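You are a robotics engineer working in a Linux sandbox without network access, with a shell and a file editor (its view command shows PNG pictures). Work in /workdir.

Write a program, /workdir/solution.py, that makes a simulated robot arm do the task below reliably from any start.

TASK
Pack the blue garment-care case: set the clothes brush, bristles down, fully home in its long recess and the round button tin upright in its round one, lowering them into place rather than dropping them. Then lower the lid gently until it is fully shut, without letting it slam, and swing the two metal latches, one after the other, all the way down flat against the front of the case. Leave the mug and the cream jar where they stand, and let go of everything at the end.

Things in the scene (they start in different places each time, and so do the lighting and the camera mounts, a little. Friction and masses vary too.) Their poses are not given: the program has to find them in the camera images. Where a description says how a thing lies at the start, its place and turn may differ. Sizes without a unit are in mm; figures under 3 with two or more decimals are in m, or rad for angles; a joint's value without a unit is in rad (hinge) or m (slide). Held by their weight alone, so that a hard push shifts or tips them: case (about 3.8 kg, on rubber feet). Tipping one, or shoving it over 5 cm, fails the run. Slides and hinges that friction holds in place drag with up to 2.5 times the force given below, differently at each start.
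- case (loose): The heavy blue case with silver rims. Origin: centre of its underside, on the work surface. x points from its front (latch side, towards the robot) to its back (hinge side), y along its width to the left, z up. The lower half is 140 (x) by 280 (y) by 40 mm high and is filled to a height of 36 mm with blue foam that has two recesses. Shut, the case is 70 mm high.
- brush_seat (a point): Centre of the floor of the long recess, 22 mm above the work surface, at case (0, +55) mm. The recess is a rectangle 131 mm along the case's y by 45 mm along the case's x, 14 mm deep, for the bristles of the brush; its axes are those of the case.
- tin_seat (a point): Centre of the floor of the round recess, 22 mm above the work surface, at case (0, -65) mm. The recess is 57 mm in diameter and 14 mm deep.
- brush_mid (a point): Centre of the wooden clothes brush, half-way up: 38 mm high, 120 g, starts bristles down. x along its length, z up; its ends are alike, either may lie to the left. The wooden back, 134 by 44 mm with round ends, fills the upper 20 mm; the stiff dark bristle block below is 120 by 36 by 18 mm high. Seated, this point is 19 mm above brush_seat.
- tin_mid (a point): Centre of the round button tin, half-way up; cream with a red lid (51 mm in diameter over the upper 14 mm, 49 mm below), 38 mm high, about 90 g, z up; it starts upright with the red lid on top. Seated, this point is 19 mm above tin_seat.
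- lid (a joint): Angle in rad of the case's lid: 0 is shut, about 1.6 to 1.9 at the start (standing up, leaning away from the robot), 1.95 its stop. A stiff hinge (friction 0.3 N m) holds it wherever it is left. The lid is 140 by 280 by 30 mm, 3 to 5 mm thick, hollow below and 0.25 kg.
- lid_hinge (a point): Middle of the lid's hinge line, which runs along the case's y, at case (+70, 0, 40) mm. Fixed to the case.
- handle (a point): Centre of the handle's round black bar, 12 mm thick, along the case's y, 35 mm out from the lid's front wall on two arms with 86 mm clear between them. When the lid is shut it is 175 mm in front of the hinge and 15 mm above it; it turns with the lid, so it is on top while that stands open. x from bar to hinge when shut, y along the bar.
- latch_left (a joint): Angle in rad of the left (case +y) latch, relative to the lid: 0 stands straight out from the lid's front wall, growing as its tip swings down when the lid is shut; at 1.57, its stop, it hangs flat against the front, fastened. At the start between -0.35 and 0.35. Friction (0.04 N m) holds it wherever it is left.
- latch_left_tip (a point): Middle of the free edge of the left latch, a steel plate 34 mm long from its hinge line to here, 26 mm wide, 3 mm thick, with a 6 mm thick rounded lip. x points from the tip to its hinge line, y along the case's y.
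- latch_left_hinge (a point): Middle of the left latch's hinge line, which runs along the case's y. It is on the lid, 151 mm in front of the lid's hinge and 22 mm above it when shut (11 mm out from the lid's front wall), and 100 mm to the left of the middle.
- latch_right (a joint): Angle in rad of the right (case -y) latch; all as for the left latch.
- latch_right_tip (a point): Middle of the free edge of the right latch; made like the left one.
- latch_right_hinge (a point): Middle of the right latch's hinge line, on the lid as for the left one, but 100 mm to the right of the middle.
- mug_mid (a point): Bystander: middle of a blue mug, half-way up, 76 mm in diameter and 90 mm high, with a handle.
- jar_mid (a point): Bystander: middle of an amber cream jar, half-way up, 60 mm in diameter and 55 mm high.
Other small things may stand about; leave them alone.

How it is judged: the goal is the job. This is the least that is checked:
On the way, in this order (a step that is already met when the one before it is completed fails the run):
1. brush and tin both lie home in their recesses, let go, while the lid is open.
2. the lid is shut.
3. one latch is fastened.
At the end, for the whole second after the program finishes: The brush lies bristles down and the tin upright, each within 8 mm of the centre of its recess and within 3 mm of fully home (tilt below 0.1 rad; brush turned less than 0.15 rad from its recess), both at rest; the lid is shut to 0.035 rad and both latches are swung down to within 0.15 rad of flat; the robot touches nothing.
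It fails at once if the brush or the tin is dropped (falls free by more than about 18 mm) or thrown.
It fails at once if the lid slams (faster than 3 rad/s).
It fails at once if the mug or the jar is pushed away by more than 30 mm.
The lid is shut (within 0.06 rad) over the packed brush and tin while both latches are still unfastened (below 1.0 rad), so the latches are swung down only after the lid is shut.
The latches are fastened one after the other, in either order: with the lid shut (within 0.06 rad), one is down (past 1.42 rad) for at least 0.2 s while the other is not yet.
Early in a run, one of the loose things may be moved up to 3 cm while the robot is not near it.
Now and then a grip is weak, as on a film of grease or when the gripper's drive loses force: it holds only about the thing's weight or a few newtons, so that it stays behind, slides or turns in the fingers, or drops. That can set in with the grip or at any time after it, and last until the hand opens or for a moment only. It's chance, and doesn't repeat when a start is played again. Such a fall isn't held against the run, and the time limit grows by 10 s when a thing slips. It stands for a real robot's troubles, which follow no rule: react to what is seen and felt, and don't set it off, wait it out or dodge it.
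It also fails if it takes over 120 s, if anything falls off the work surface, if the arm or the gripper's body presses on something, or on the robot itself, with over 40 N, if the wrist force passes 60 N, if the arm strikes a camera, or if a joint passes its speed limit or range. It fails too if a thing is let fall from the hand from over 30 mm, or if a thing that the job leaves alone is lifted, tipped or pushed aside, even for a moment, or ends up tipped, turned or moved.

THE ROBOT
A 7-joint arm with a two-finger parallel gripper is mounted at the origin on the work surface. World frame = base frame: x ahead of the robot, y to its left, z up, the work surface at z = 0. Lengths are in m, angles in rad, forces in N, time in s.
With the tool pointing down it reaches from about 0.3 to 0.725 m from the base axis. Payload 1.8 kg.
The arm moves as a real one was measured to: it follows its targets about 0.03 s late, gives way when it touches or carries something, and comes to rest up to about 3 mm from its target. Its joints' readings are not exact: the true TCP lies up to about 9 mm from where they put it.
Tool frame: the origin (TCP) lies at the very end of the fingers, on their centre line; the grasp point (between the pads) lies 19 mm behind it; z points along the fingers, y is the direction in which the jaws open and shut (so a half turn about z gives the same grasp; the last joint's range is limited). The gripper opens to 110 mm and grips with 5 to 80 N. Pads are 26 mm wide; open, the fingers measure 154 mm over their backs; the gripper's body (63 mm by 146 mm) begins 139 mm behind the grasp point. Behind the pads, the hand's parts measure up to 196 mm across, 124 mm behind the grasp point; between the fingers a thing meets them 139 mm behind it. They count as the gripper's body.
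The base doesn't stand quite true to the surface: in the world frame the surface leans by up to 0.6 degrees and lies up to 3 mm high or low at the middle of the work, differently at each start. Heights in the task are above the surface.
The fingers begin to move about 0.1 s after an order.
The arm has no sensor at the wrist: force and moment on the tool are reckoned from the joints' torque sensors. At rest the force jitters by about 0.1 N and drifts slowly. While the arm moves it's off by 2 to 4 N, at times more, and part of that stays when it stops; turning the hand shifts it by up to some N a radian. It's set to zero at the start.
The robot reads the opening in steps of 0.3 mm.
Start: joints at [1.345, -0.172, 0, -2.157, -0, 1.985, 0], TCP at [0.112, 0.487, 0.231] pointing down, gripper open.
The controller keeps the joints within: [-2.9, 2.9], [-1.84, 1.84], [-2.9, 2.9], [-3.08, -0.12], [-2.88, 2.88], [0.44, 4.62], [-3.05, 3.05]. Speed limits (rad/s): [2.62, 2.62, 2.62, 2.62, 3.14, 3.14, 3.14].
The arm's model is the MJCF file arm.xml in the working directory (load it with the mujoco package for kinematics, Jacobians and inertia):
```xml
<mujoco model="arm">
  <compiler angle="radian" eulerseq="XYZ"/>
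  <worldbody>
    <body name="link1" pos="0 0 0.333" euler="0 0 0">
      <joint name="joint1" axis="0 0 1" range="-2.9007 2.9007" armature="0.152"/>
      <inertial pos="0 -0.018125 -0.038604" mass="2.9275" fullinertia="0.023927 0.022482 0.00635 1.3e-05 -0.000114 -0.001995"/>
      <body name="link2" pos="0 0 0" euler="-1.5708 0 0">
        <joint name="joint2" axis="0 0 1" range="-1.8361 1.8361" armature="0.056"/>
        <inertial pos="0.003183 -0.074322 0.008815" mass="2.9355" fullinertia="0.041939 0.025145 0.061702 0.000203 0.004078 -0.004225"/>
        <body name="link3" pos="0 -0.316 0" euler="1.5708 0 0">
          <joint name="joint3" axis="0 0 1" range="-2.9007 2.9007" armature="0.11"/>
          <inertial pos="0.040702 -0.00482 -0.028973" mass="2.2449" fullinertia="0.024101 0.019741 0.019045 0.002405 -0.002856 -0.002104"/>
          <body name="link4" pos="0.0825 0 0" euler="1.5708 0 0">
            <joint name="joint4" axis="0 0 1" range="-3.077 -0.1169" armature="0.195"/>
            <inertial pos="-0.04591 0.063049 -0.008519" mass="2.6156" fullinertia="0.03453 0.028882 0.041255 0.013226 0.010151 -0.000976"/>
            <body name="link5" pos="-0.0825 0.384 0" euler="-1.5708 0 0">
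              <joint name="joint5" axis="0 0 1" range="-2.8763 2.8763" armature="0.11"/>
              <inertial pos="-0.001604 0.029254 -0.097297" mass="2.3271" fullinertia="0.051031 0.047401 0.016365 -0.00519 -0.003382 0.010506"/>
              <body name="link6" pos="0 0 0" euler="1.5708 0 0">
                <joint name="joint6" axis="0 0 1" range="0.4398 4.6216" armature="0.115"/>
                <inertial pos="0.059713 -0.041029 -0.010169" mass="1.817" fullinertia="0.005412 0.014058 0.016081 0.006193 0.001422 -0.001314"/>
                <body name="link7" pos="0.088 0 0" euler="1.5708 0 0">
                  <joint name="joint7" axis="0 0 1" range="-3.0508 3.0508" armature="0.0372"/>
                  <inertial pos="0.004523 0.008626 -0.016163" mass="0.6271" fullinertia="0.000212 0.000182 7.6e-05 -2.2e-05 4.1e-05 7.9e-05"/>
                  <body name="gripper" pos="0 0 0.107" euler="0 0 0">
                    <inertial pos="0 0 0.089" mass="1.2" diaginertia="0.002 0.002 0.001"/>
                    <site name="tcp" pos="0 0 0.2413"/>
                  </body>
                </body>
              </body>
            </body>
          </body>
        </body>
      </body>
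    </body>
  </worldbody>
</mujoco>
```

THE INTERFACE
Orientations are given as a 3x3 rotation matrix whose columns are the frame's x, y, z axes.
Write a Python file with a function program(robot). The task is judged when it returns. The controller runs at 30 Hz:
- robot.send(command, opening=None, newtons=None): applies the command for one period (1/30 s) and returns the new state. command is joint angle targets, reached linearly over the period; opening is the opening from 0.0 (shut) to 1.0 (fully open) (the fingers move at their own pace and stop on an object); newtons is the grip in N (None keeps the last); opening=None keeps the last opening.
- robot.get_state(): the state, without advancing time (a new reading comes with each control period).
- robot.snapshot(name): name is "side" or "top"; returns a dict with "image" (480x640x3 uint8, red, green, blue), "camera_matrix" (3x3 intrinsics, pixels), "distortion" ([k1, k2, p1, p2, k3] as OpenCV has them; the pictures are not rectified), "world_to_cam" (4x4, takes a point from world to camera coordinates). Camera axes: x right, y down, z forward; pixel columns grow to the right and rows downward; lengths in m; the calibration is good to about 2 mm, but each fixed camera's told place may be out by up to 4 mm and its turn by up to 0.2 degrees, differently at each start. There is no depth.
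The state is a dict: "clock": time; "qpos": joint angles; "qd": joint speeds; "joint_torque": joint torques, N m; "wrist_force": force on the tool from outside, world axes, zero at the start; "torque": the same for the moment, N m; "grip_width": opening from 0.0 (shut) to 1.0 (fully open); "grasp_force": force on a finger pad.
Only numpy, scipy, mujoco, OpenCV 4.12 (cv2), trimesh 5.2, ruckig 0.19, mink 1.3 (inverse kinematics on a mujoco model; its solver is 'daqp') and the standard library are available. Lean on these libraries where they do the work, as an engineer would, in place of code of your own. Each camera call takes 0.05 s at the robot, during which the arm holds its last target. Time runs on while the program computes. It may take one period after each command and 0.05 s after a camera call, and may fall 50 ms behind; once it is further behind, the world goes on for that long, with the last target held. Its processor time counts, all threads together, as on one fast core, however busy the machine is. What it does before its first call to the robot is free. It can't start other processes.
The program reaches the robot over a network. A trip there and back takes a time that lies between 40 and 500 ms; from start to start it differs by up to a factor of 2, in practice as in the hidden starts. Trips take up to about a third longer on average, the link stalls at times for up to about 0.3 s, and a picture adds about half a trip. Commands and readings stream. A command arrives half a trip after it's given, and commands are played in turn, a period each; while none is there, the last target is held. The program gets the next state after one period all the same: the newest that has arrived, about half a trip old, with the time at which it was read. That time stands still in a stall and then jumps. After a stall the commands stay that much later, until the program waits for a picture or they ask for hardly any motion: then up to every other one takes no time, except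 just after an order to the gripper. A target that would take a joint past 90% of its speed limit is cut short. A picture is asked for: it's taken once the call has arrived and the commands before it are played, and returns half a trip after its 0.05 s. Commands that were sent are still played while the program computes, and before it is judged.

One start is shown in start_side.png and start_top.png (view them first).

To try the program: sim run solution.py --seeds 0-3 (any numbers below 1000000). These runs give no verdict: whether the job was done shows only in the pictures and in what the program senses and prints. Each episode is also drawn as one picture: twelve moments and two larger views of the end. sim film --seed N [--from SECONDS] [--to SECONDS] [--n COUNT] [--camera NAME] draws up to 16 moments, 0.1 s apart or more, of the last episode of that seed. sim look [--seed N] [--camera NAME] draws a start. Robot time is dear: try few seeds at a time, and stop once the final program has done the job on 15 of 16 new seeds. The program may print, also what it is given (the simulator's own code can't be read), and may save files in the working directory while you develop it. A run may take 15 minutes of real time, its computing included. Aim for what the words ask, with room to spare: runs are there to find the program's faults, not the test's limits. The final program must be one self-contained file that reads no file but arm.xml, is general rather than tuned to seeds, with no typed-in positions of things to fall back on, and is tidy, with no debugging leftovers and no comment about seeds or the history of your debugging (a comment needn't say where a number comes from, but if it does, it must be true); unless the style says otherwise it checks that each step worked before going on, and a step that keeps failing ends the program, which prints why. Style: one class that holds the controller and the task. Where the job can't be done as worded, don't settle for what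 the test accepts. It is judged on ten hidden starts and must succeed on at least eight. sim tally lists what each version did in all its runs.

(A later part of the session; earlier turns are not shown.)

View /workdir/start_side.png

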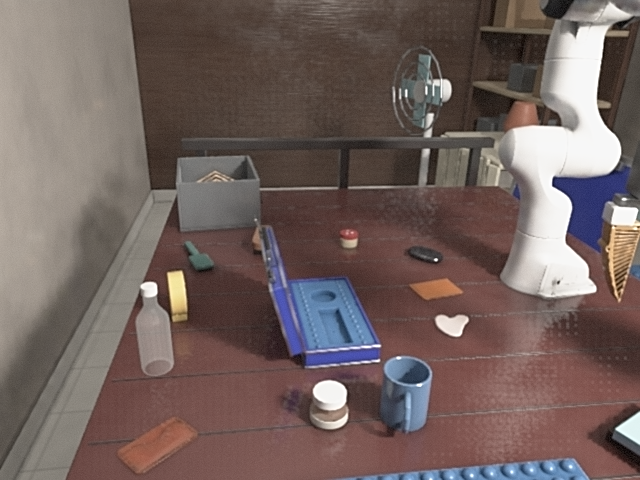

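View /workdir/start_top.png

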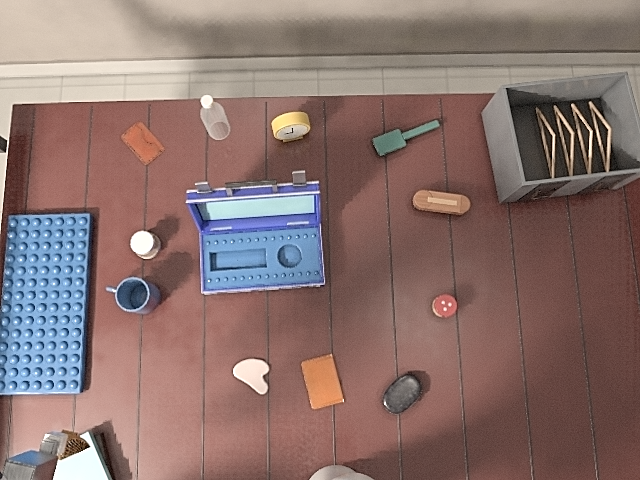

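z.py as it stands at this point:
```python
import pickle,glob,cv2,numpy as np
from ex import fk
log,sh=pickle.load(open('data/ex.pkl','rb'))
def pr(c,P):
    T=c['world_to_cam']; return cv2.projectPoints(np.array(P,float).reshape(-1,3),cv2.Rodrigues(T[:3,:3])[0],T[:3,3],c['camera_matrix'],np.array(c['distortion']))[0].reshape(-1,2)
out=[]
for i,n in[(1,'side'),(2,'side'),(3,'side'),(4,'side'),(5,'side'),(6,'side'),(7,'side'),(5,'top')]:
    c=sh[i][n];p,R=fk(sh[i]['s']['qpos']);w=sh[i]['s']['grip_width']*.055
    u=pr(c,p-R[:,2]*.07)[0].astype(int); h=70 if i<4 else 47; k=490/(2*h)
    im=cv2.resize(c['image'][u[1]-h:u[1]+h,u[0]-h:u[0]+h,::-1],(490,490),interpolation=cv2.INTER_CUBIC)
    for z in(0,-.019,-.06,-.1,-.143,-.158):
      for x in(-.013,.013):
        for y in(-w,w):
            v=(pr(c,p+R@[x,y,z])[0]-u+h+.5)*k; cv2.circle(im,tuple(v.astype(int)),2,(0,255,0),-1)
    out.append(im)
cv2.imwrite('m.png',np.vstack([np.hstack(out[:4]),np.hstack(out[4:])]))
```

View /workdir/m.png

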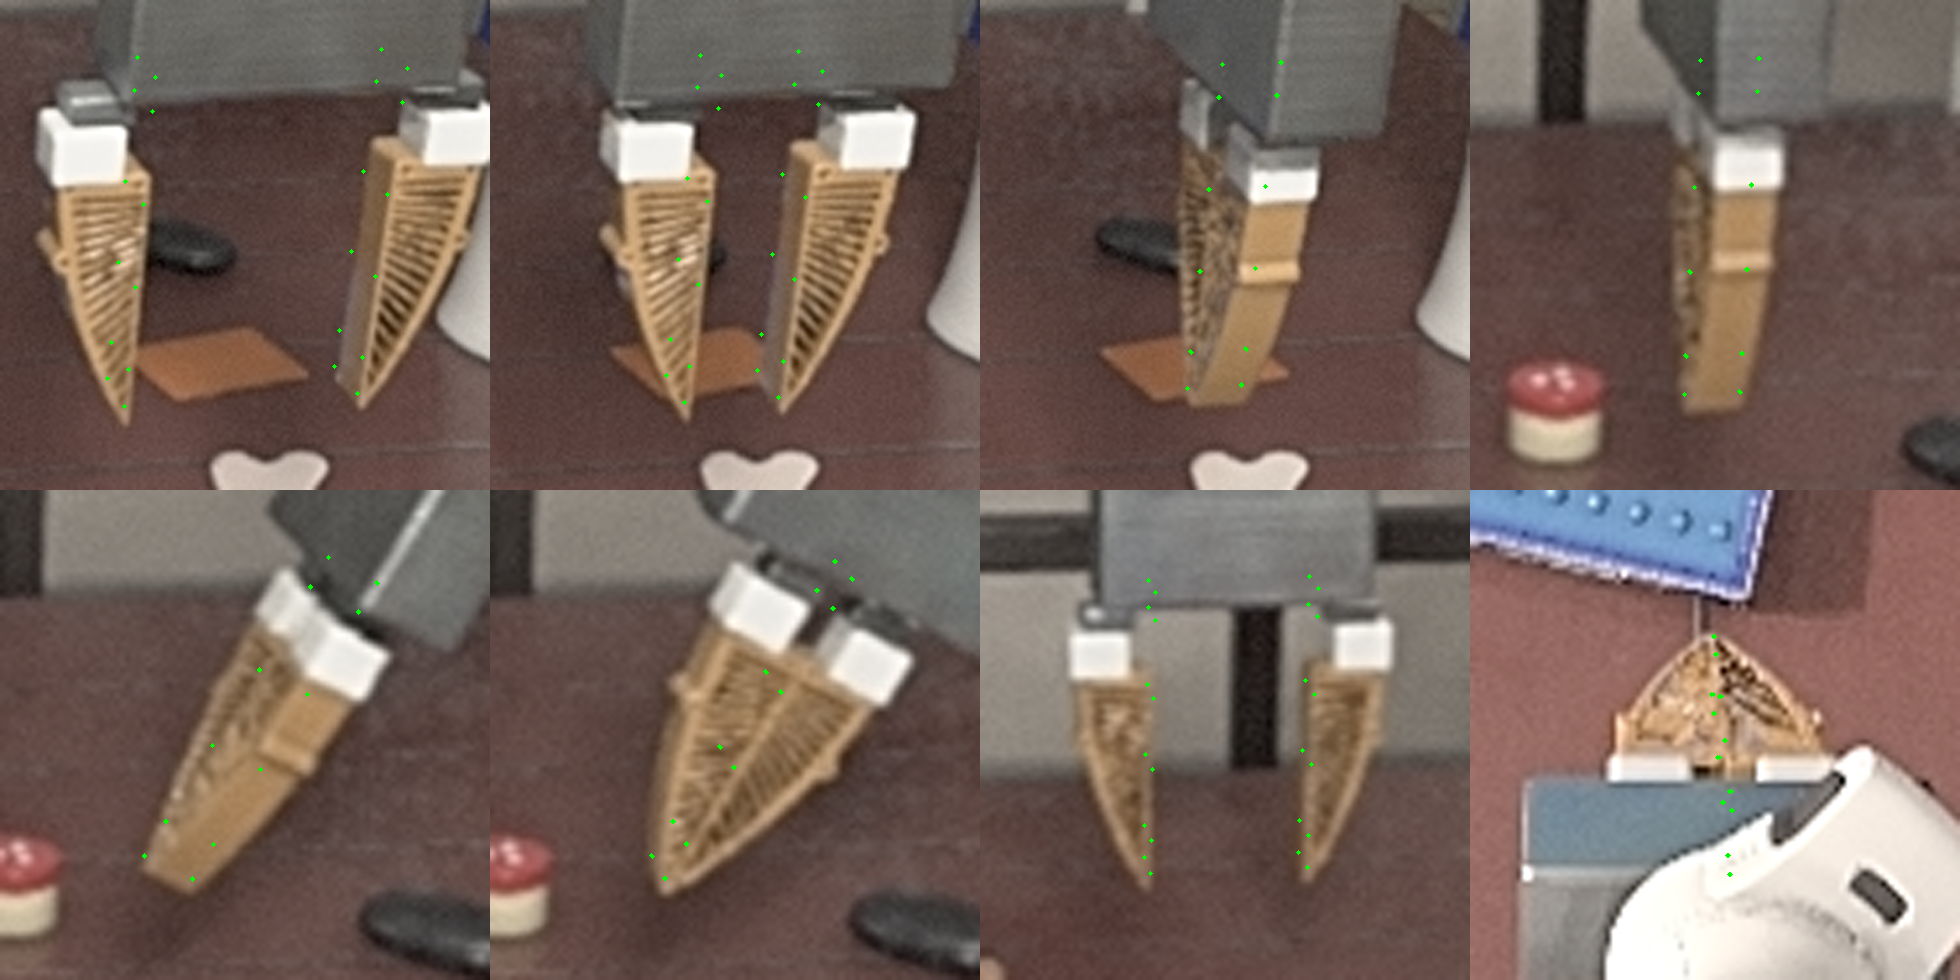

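```bash
cd /workdir; cat > z.py <<'E'
import pickle,glob,cv2,numpy as np
def pr(c,P):
    T=c['world_to_cam']; return cv2.projectPoints(np.array(P,float).reshape(-1,3),cv2.Rodrigues(T[:3,:3])[0],T[:3,3],c['camera_matrix'],np.array(c['distortion']))[0].reshape(-1,2)
X,Y=np.meshgrid(np.arange(.8,.25,-.0015),np.arange(.25,-.5,-.0015),indexing='ij')
rows=[]
for f in sorted(glob.glob('data/cap*'))[::2]:
    c=pickle.load(open(f,'rb'))['top']
    uv=pr(c,np.stack([X,Y,X*0+.037],-1)).reshape(*X.shape,2).astype('f4')
    im=cv2.remap(c['image'],uv,None,cv2.INTER_CUBIC)
    lab=cv2.cvtColor(im,cv2.COLOR_RGB2LAB).astype(float)
    g=lambda a:cv2.cvtColor(np.clip(a,0,255).astype('u1'),cv2.COLOR_GRAY2BGR)
    rows.append(np.hstack([im[...,::-1],g(lab[...,0]),g((lab[...,1]-128)*2.5+110),g((lab[...,2]-128)*2.2+140)]))
cv2.imwrite('m.png',np.vstack(rows))
E
python z.py
```

View /workdir/m.png

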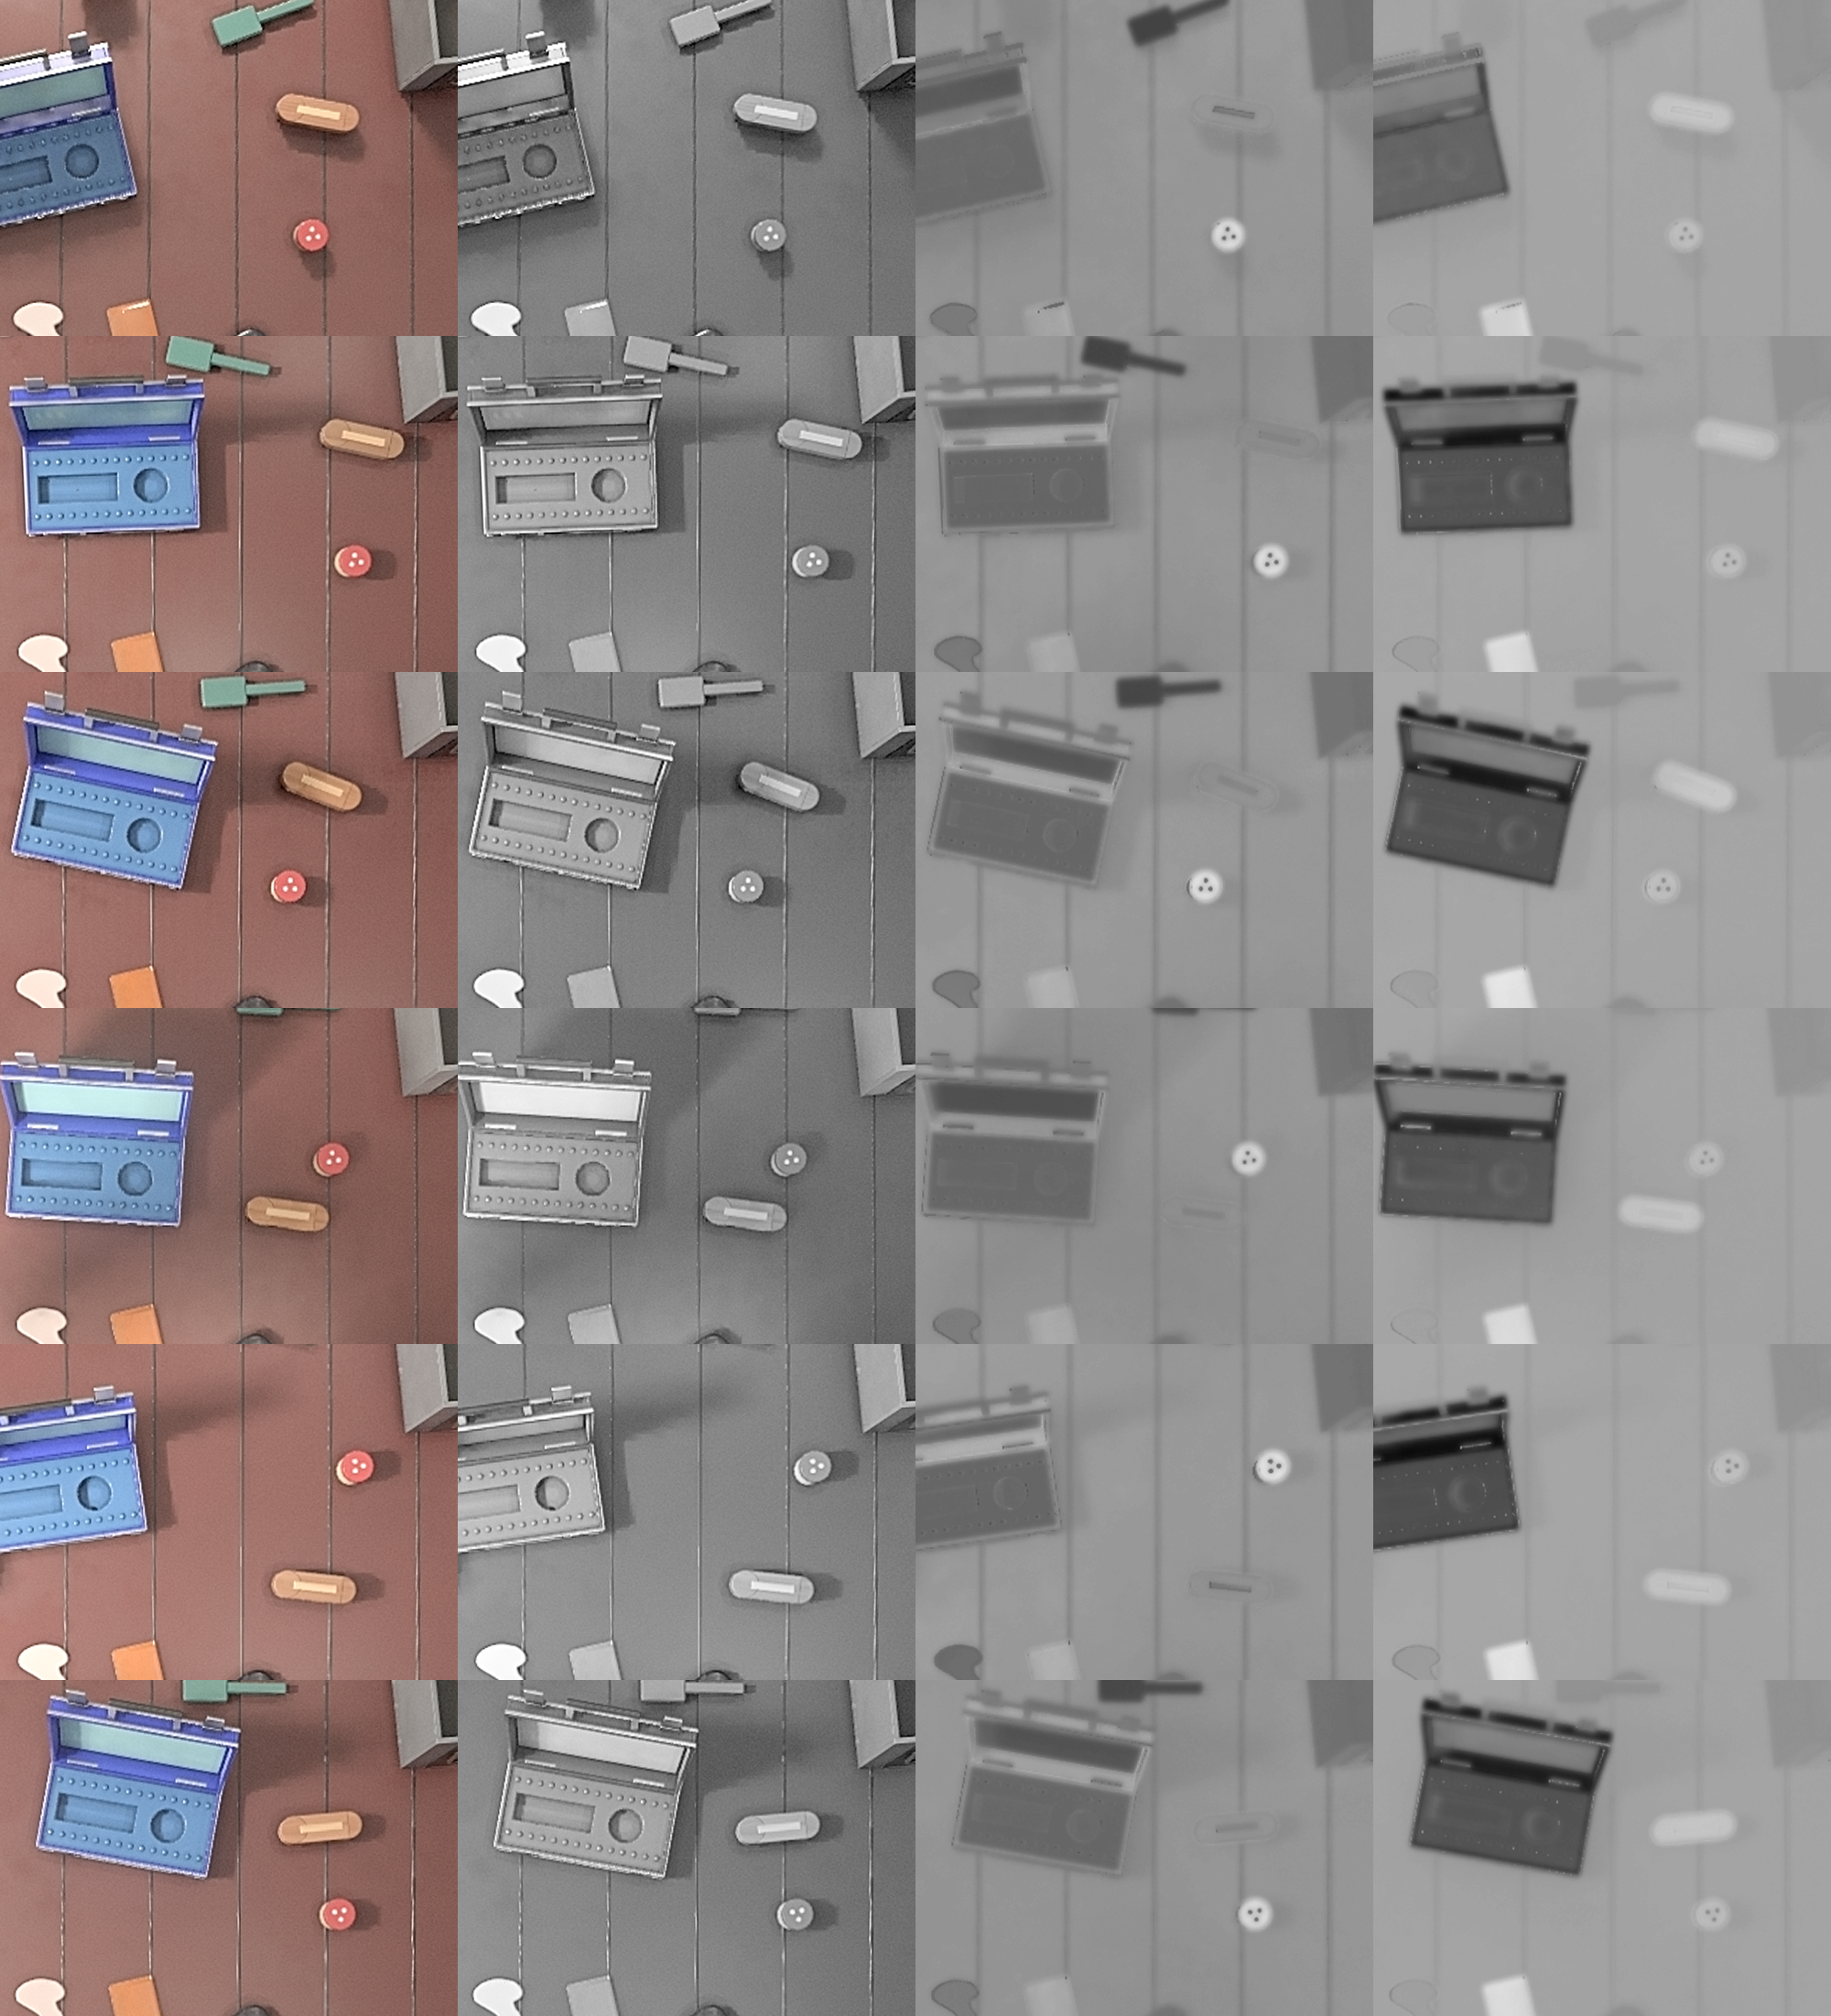

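```bash
cd /workdir; cat > vis.py <<'E'
import itertools

import cv2
import mink
import mujoco
import numpy as np
from scipy.ndimage import map_coordinates, uniform_filter1d
from scipy.optimize import minimize
from scipy.spatial.transform import Rotation

cv2.setNumThreads(1)

# Case and contents, in the case's frame (m).
FLOOR, FOAM, RIM, LID_TOP = 0.022, 0.036, 0.040, 0.070
HINGE = np.array([0.070, 0.0, RIM])
HANDLE = np.array([-0.105, 0.0, 0.055])
LATCH_HINGE_X, LATCH_HINGE_Z, LATCH_Y = -0.081, 0.062, 0.100
ITEM_HEIGHT = 0.038
SEAT = {"brush": np.array([0.0, 0.055]), "tin": np.array([0.0, -0.065])}
WIDTH = {"brush": 0.044, "tin": 0.051}
HALF_SPINE = {"brush": 0.045, "tin": 0.0}  # both are a line along y, thickened by WIDTH / 2


# ---------------------------------------------------------------- geometry

def box(xs, ys, zs):
    return np.array(list(itertools.product(xs, ys, zs)), float)


def oval(radius, half_spine, zs):
    """Points of an upright prism with round ends that lies along y."""
    a = (np.arange(24) + 0.5) * np.pi / 12
    x, y = radius * np.cos(a), radius * np.sin(a) + half_spine * np.sign(np.sin(a))
    return np.vstack([np.column_stack([x, y, np.full(24, z)]) for z in zs])


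def to_world(frame, points):
    """Points of an upright frame (x, y, z, yaw) in the frame's parent."""
    c, s = np.cos(frame[3]), np.sin(frame[3])
    return np.asarray(points) @ np.array([[c, s, 0], [-s, c, 0], [0, 0, 1]]) + frame[:3]


def to_local(frame, points):
    return to_world([0, 0, 0, -frame[3]], np.asarray(points) - frame[:3])


def on_lid(points, angle):
    """Where points of the shut lid are, in the case's frame, with the lid opened by angle."""
    c, s = np.cos(angle), np.sin(angle)
    return (points - HINGE) @ np.array([[c, 0, -s], [0, 1, 0], [s, 0, c]]) + HINGE


BASE_BOX = box((-0.070, 0.070), (-0.140, 0.140), (0.003, RIM))
LID_BOX = box((-0.070, 0.070), (-0.140, 0.140), (RIM, LID_TOP))
FOAM_FACE = box((-0.066, 0.066), (-0.136, 0.136), (0.038,))

# An outline is (points of a convex shape, channel that is higher inside it, weight).
FOAM_OUTLINES = [
    (FOAM_FACE, "foam", 1.0),
    (box((-0.0225, 0.0225), (-0.0655, 0.0655), (FOAM,)) + [*SEAT["brush"], 0], "dark", 1.0),
    (oval(0.0285, 0, (FOAM,)) + [*SEAT["tin"], 0], "dark", 0.6),
]
ITEM_OUTLINES = {
    "brush": [(oval(0.022, 0.045, (0.020, ITEM_HEIGHT)), "yellow", 1.0),
              (box((-0.0055, 0.0055), (-0.034, 0.034), (ITEM_HEIGHT,)), "light", 1.0)],
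    "tin": [(oval(0.0255, 0, (0.026, ITEM_HEIGHT)), "red", 1.0)],
}
FINGERTIPS = np.vstack([box((-0.013, 0.013), (-0.002, 0.002), (0,)),
                        box((-0.013, 0.013), (-0.022, 0.022), (-0.045,))])


# ------------------------------------------------------------------ vision

def make_view(shot):
    """A rectified picture as its projection matrix and the colour channels that tell things apart."""
    k = np.asarray(shot["camera_matrix"], float)
    image = cv2.undistort(shot["image"].astype(np.float32), k, np.asarray(shot["distortion"], float))
    r, g, b = cv2.split(cv2.GaussianBlur(image, (0, 0), 0.5))
    light = 0.3 * r + 0.59 * g + 0.11 * b
    return {"projection": k @ np.asarray(shot["world_to_cam"])[:3],
            "eye": np.linalg.inv(shot["world_to_cam"])[:3, 3],
            "light": light, "dark": -light, "red": r - g, "yellow": g - b,
            "blue": np.clip(b - r, -30, 40), "foam": np.clip(np.minimum(g - r, b - g), -10, 60)}


def project(view, points):
    h = points @ view["projection"][:, :3].T + view["projection"][:, 3]
    return h[:, :2] / h[:, 2:]


def edge_steps(view, points, channel, reach=0.8, count=120):
    """Inside minus outside value of a channel, all along the outline of a convex shape."""
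    hull = cv2.convexHull(project(view, points).astype(np.float32))[:, 0].astype(float)
    sides = np.roll(hull, -1, axis=0) - hull
    lengths = np.linalg.norm(sides, axis=1)
    ends = np.cumsum(lengths)
    along = (np.arange(count) + 0.5) * ends[-1] / count
    i = np.searchsorted(ends, along)
    tangent = sides[i] / lengths[i, None]
    at = hull[i] + tangent * (along - ends[i] + lengths[i])[:, None]
    inward = reach * tangent[:, ::-1] * [-1, 1]
    values = map_coordinates(view[channel], np.vstack([at + inward, at - inward]).T[::-1], order=1, mode="nearest")
    return values[:count] - values[count:]


def edge_score(view, outlines, frame, reach=0.8):
    return sum(weight * np.arcsinh(edge_steps(view, to_world(frame, points), channel, reach) / 15).mean()
               for points, channel, weight in outlines)


def maximise(score, start, steps):
    """Local maximum of score near start, where steps gives the scale of each variable."""
    start, steps = np.asarray(start, float), np.asarray(steps, float)
    simplex = np.vstack([np.zeros(len(start)), np.eye(len(start))])
    best = minimize(lambda u: -score(start + u * steps), simplex[0], method="Nelder-Mead",
                    options={"initial_simplex": simplex, "xatol": 0.04, "fatol": 1e-3, "maxfev": 150})
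    return start + best.x * steps


def fit_frame(view, outlines, frame):
    """Slide and turn an upright frame until its outlines lie on the picture's edges."""
    def placed(v):
        return np.array([v[0], v[1], frame[2], v[2]])
    v = frame[[0, 1, 3]]
    for reach, step in ((2.0, 0.003), (0.8, 0.001)):
        v = maximise(lambda v: edge_score(view, outlines, placed(v), reach), v, [step, step, 10 * step])
    return placed(v)


def search(view, channel, shape, yaws):
    """The frame on the surface at which a flat shape stands out most from all its surroundings, and by how much."""
    cell, corner, size, half = 0.004, np.array([0.1, -0.7]), (200, 350), 45
    to_plane = np.array([[cell, 0, corner[0]], [0, cell, corner[1]], [0, 0, shape[0, 2]], [0, 0, 1]])
    plan = cv2.warpPerspective(view[channel], view["projection"] @ to_plane, size,
                               flags=cv2.INTER_LINEAR | cv2.WARP_INVERSE_MAP, borderMode=cv2.BORDER_REPLICATE)
    found = []
    for yaw in yaws:
        inside = np.zeros((2 * half + 1, 2 * half + 1), np.uint8)
        pixels = to_world([0, 0, 0, yaw], shape)[:, :2] / cell + half
        cv2.fillConvexPoly(inside, cv2.convexHull(np.round(pixels * 16).astype(np.int32)), 1, shift=4)
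        ring = cv2.dilate(inside, cv2.getStructuringElement(cv2.MORPH_ELLIPSE, (7, 7))) - inside
        contrast = cv2.filter2D(plan, -1, inside / inside.sum() - ring / ring.sum())
        _, peak, _, at = cv2.minMaxLoc(contrast)
        found.append((peak, np.array([*(corner + cell * np.array(at)), 0.0, yaw])))
    return max(found, key=lambda f: f[0])


def lid_score(views, case, angle, reach=1.2):
    outline = [(on_lid(LID_BOX, angle), "blue", 1.0)]
    return sum(edge_score(view, outline, case, reach) for view in views)
E
cat > t1.py <<'E'
import pickle,glob,time
from vis import *
def draw(v,shot,pts,c,h,k):
    im=cv2.undistort(shot['image'],shot['camera_matrix'],np.array(shot['distortion']))[...,::-1]
    u=project(v,np.array([c]))[0].astype(int); im=cv2.copyMakeBorder(im,200,200,200,200,0)
    im=cv2.resize(im[u[1]-h+200:u[1]+h+200,u[0]-h+200:u[0]+h+200],None,fx=k,fy=k,interpolation=cv2.INTER_CUBIC)
    for p in pts:
        q=(project(v,p)-u+h+.5)*k-.5
        cv2.polylines(im,[cv2.convexHull((q*16).astype('i4'))],True,(0,255,0),1,cv2.LINE_AA,4)
    return im
if __name__=='__main__':
  rows=[]
  for f in sorted(glob.glob('data/cap*')):
    d=pickle.load(open(f,'rb')); t0=time.process_time()
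    top,side=make_view(d['top']),make_view(d['side'])
    s,c0=search(top,'foam',FOAM_FACE,np.arange(-.8,.81,.08)); c=fit_frame(top,FOAM_OUTLINES,c0)
    a=max(np.arange(0,1.96,.03),key=lambda a:lid_score([top],c,a,2)); a=maximise(lambda v:lid_score([top],c,v[0]),[a],[.02])[0]
    sh=max(itertools.product(np.arange(-.012,.0121,.003),repeat=2),key=lambda v:edge_score(side,FOAM_OUTLINES,c+[v[0],0,v[1],0],1.5))
    sh=maximise(lambda v:edge_score(side,FOAM_OUTLINES,c+[v[0],0,v[1],0]),sh,[.001,.001]); cs=c+[sh[0],0,sh[1],0]
    a2=max(np.arange(0,1.96,.03),key=lambda a:lid_score([side],cs,a,2)); a2=maximise(lambda v:lid_score([side],cs,v[0]),[a2],[.02])[0]
    alt=[fit_frame(top,o,c)-c for o in(FOAM_OUTLINES[:1],FOAM_OUTLINES[1:])]
    alts=[maximise(lambda v:edge_score(side,o,c+[v[0],0,v[1],0]),sh,[.001,.001])-sh for o in(FOAM_OUTLINES[:1],FOAM_OUTLINES[1:],[(BASE_BOX,'blue',1)])]
    print(round(s),c.round(3),round(a,2),round(a2,2),(sh*1e3).round(1),(np.array(alt)[:,:2]*1e3).round(1).tolist(),(np.array(alts)*1e3).round(1).tolist())
    pts=lambda c:[to_world(c,o[0]) for o in FOAM_OUTLINES]+[to_world(c,on_lid(LID_BOX,a)),to_world(c,on_lid(HANDLE+box((-.006,.006),(-.055,.055),(-.006,.006)),a))]
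    row=[draw(top,d['top'],pts(c),c[:3]+[.04,0,.06],80,4),draw(side,d['side'],pts(cs),c[:3]+[.02,0,.08],80,4)];it=[]
    for n,ch in(('brush','yellow'),('tin','red')):
        s,p0=search(top,ch,oval(WIDTH[n]/2,HALF_SPINE[n],[.036]),np.arange(-1.5,1.6,.15) if n=='brush' else [0]); p=fit_frame(top,ITEM_OUTLINES[n],p0)
        print('    ',n,round(s),p.round(3),((fit_frame(top,ITEM_OUTLINES[n][:1],p)-p)*1e3).round(1),to_local(c,p[:3]).round(3),round(time.process_time()-t0,2))
        it.append(draw(top,d['top'],[to_world(p,o[0]) for o in ITEM_OUTLINES[n]],p[:3]+[0,0,.03],32,5))
    rows.append(np.hstack(row+[np.vstack(it)]))
  cv2.imwrite('m.png',np.vstack(rows[0:9:4]))
E
python t1.py
```

View /workdir/m.png

```text
28 [0.578 0.694 0.    0.014] -0.21 1.21 [14.5  2.1] [[3.9, 6.5], [-0.8, -0.0]] [[1.5, 5.9], [-0.0, -0.0], [1.8, -3.6]]
     brush 32 [0.861 0.101 0.    0.327] [  0.5   9.4   0.  -82.9] [ 0.275 -0.598  0.   ] 1.18
     tin 47 [ 0.416 -0.263  0.     0.021] [-0.   0.   0.  49.2] [-0.176 -0.955  0.   ] 1.3
36 [ 0.549  0.063  0.    -0.244] -0.16 1.59 [-5.7  0.9] [[-1.1, 0.3], [0.0, -0.0]] [[-1.5, 0.7], [0.8, -4.6], [0.7, 2.1]]
     brush 31 [0.894 0.099 0.    0.346] [-21.5   7.2   0.   25.9] [0.326 0.118 0.   ] 1.08
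     tin 47 [ 0.464 -0.268  0.    -0.079] [-0.  -0.   0.  -6.2] [-0.003 -0.341  0.   ] 1.23
36 [0.553 0.069 0.    0.039] -0.19 1.76 [-2.2 -2.7] [[-1.2, -0.3], [0.1, 0.0]] [[0.6, 2.3], [-1.0, -3.4], [-0.8, 3.7]]
     brush 39 [0.685 0.002 0.    0.035] [-4.4  1.8  0.   0.8] [ 0.129 -0.071  0.   ] 0.98
     tin 47 [ 0.433 -0.333  0.     0.002] [ 0.   0.   0.  -0.4] [-0.136 -0.396  0.   ] 1.08
32 [ 0.548  0.153  0.    -0.112] 1.88 1.87 [ 0.9 -2.4] [[-0.9, 0.3], [0.1, 0.0]] [[-1.3, 1.4], [0.0, -0.2], [-2.6, 1.9]]
     brush 32 [0.886 0.095 0.    0.324] [ -12.2   10.6    0.  -228.2] [ 0.342 -0.02   0.   ] 1.05
     tin 45 [ 0.558 -0.272  0.    -0.064] [ 0.   0.   0.  -0.3] [ 0.058 -0.421  0.   ] 1.19
36 [ 0.547  0.079  0.    -0.209] -0.22 1.77 [-1.1 -7.4] [[-1.6, 0.2], [0.1, 0.0]] [[-3.1, 4.9], [0.1, -0.3], [-1.9, 6.1]]
     brush 41 [ 0.662 -0.015  0.    -0.217] [-5.2  1.4  0.   9.3] [ 0.132 -0.068  0.   ] 1.05
     tin 46 [ 0.45  -0.225  0.     0.041] [0.  0.  0.  0.2] [-0.032 -0.317  0.   ] 1.22
36 [ 0.56   0.045  0.    -0.21 ] -0.16 1.81 [ 0.5 -0.4] [[-1.3, -0.6], [0.1, 0.1]] [[-2.2, 5.3], [0.2, -0.4], [-1.5, 6.4]]
     brush 39 [ 0.666 -0.046  0.    -0.197] [  0.2  -0.6   0.  -13.9] [ 0.123 -0.067  0.   ] 0.94
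     tin 45 [ 0.468 -0.337  0.     0.009] [   0.    -0.     0.  -101.9] [-0.01  -0.393  0.   ] 1.07
33 [ 0.525  0.095  0.    -0.059] -0.13 1.88 [-1.7  0.7] [[-1.4, 0.6], [0.1, -0.0]] [[-0.8, 2.0], [0.1, -0.1], [0.4, 2.6]]
     brush 35 [ 0.644  0.02   0.    -0.063] [-0.8  0.   0.  -2.2] [ 0.124 -0.068  0.   ] 0.93
     tin 41 [ 0.555 -0.296  0.    -0.013] [ 0.  -0.   0.   4.4] [ 0.053 -0.388  0.   ] 1.08
37 [ 0.546  0.139  0.    -0.136] -0.2 1.72 [-1.4 -0.4] [[-1.6, -0.0], [0.1, -0.0]] [[-1.6, 2.0], [0.1, -0.5], [-0.8, 2.7]]
     brush 46 [ 0.673  0.157  0.    -0.136] [-0.8  8.2  0.  -3.5] [0.124 0.035 0.   ] 0.96
     tin 48 [ 0.459 -0.295  0.     0.024] [-0.  -0.   0.  24.4] [-0.027 -0.442  0.   ] 1.08
38 [0.547 0.161 0.    0.143] -0.19 1.71 [-2.   1.8] [[-1.3, -0.7], [0.1, 0.0]] [[-1.6, 2.7], [-0.0, -0.3], [0.2, 2.7]]
     brush 31 [0.876 0.084 0.    0.653] [ 1.000e-01 -2.230e+01  0.000e+00 -5.378e+02] [ 0.315 -0.123  0.   ] 0.98
     tin 49 [ 0.601 -0.336  0.     0.015] [-0.  -0.   0.  -0.5] [-0.018 -0.499  0.   ] 1.14
32 [0.524 0.09  0.    0.137] -0.17 1.9 [-1.7 -7.1] [[-1.0, -0.4], [0.0, 0.0]] [[-3.3, 1.9], [0.1, -0.3], [-1.3, 2.2]]
     brush 29 [0.669 0.035 0.    0.127] [ -6.5   2.8   0.  -54.7] [ 0.137 -0.074  0.   ] 1.01
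     tin 49 [ 0.585 -0.256  0.     0.011] [ -0.    0.    0.  -11.8] [ 0.014 -0.351  0.   ] 1.15
35 [ 0.573  0.04   0.    -0.178] -0.2 1.81 [-2.2 -6.7] [[-1.8, 0.4], [0.0, 0.0]] [[-1.5, 4.7], [0.1, -0.7], [-1.4, 6.0]]
     brush 41 [ 0.68  -0.048  0.    -0.18 ] [ 8.  -2.9  0.  19.8] [ 0.12  -0.067  0.   ] 0.99
     tin 45 [ 0.417 -0.307  0.     0.05 ] [ 0.  -0.   0.   9.5] [-0.092 -0.368  0.   ] 1.14
35 [ 0.476  0.044  0.    -0.233] -0.21 1.65 [ 9.4 -5.1] [[-1.8, -0.3], [0.1, 0.0]] [[-2.2, 5.1], [0.2, -0.4], [-1.5, 6.9]]
     brush 27 [0.901 0.08  0.    0.756] [ -28.9  -14.1    0.  -628.1] [0.405 0.133 0.   ] 1.05
     tin 47 [ 0.588 -0.22   0.    -0.025] [-0.   0.   0.  -0.5] [ 0.17  -0.231  0.   ] 1.15
```

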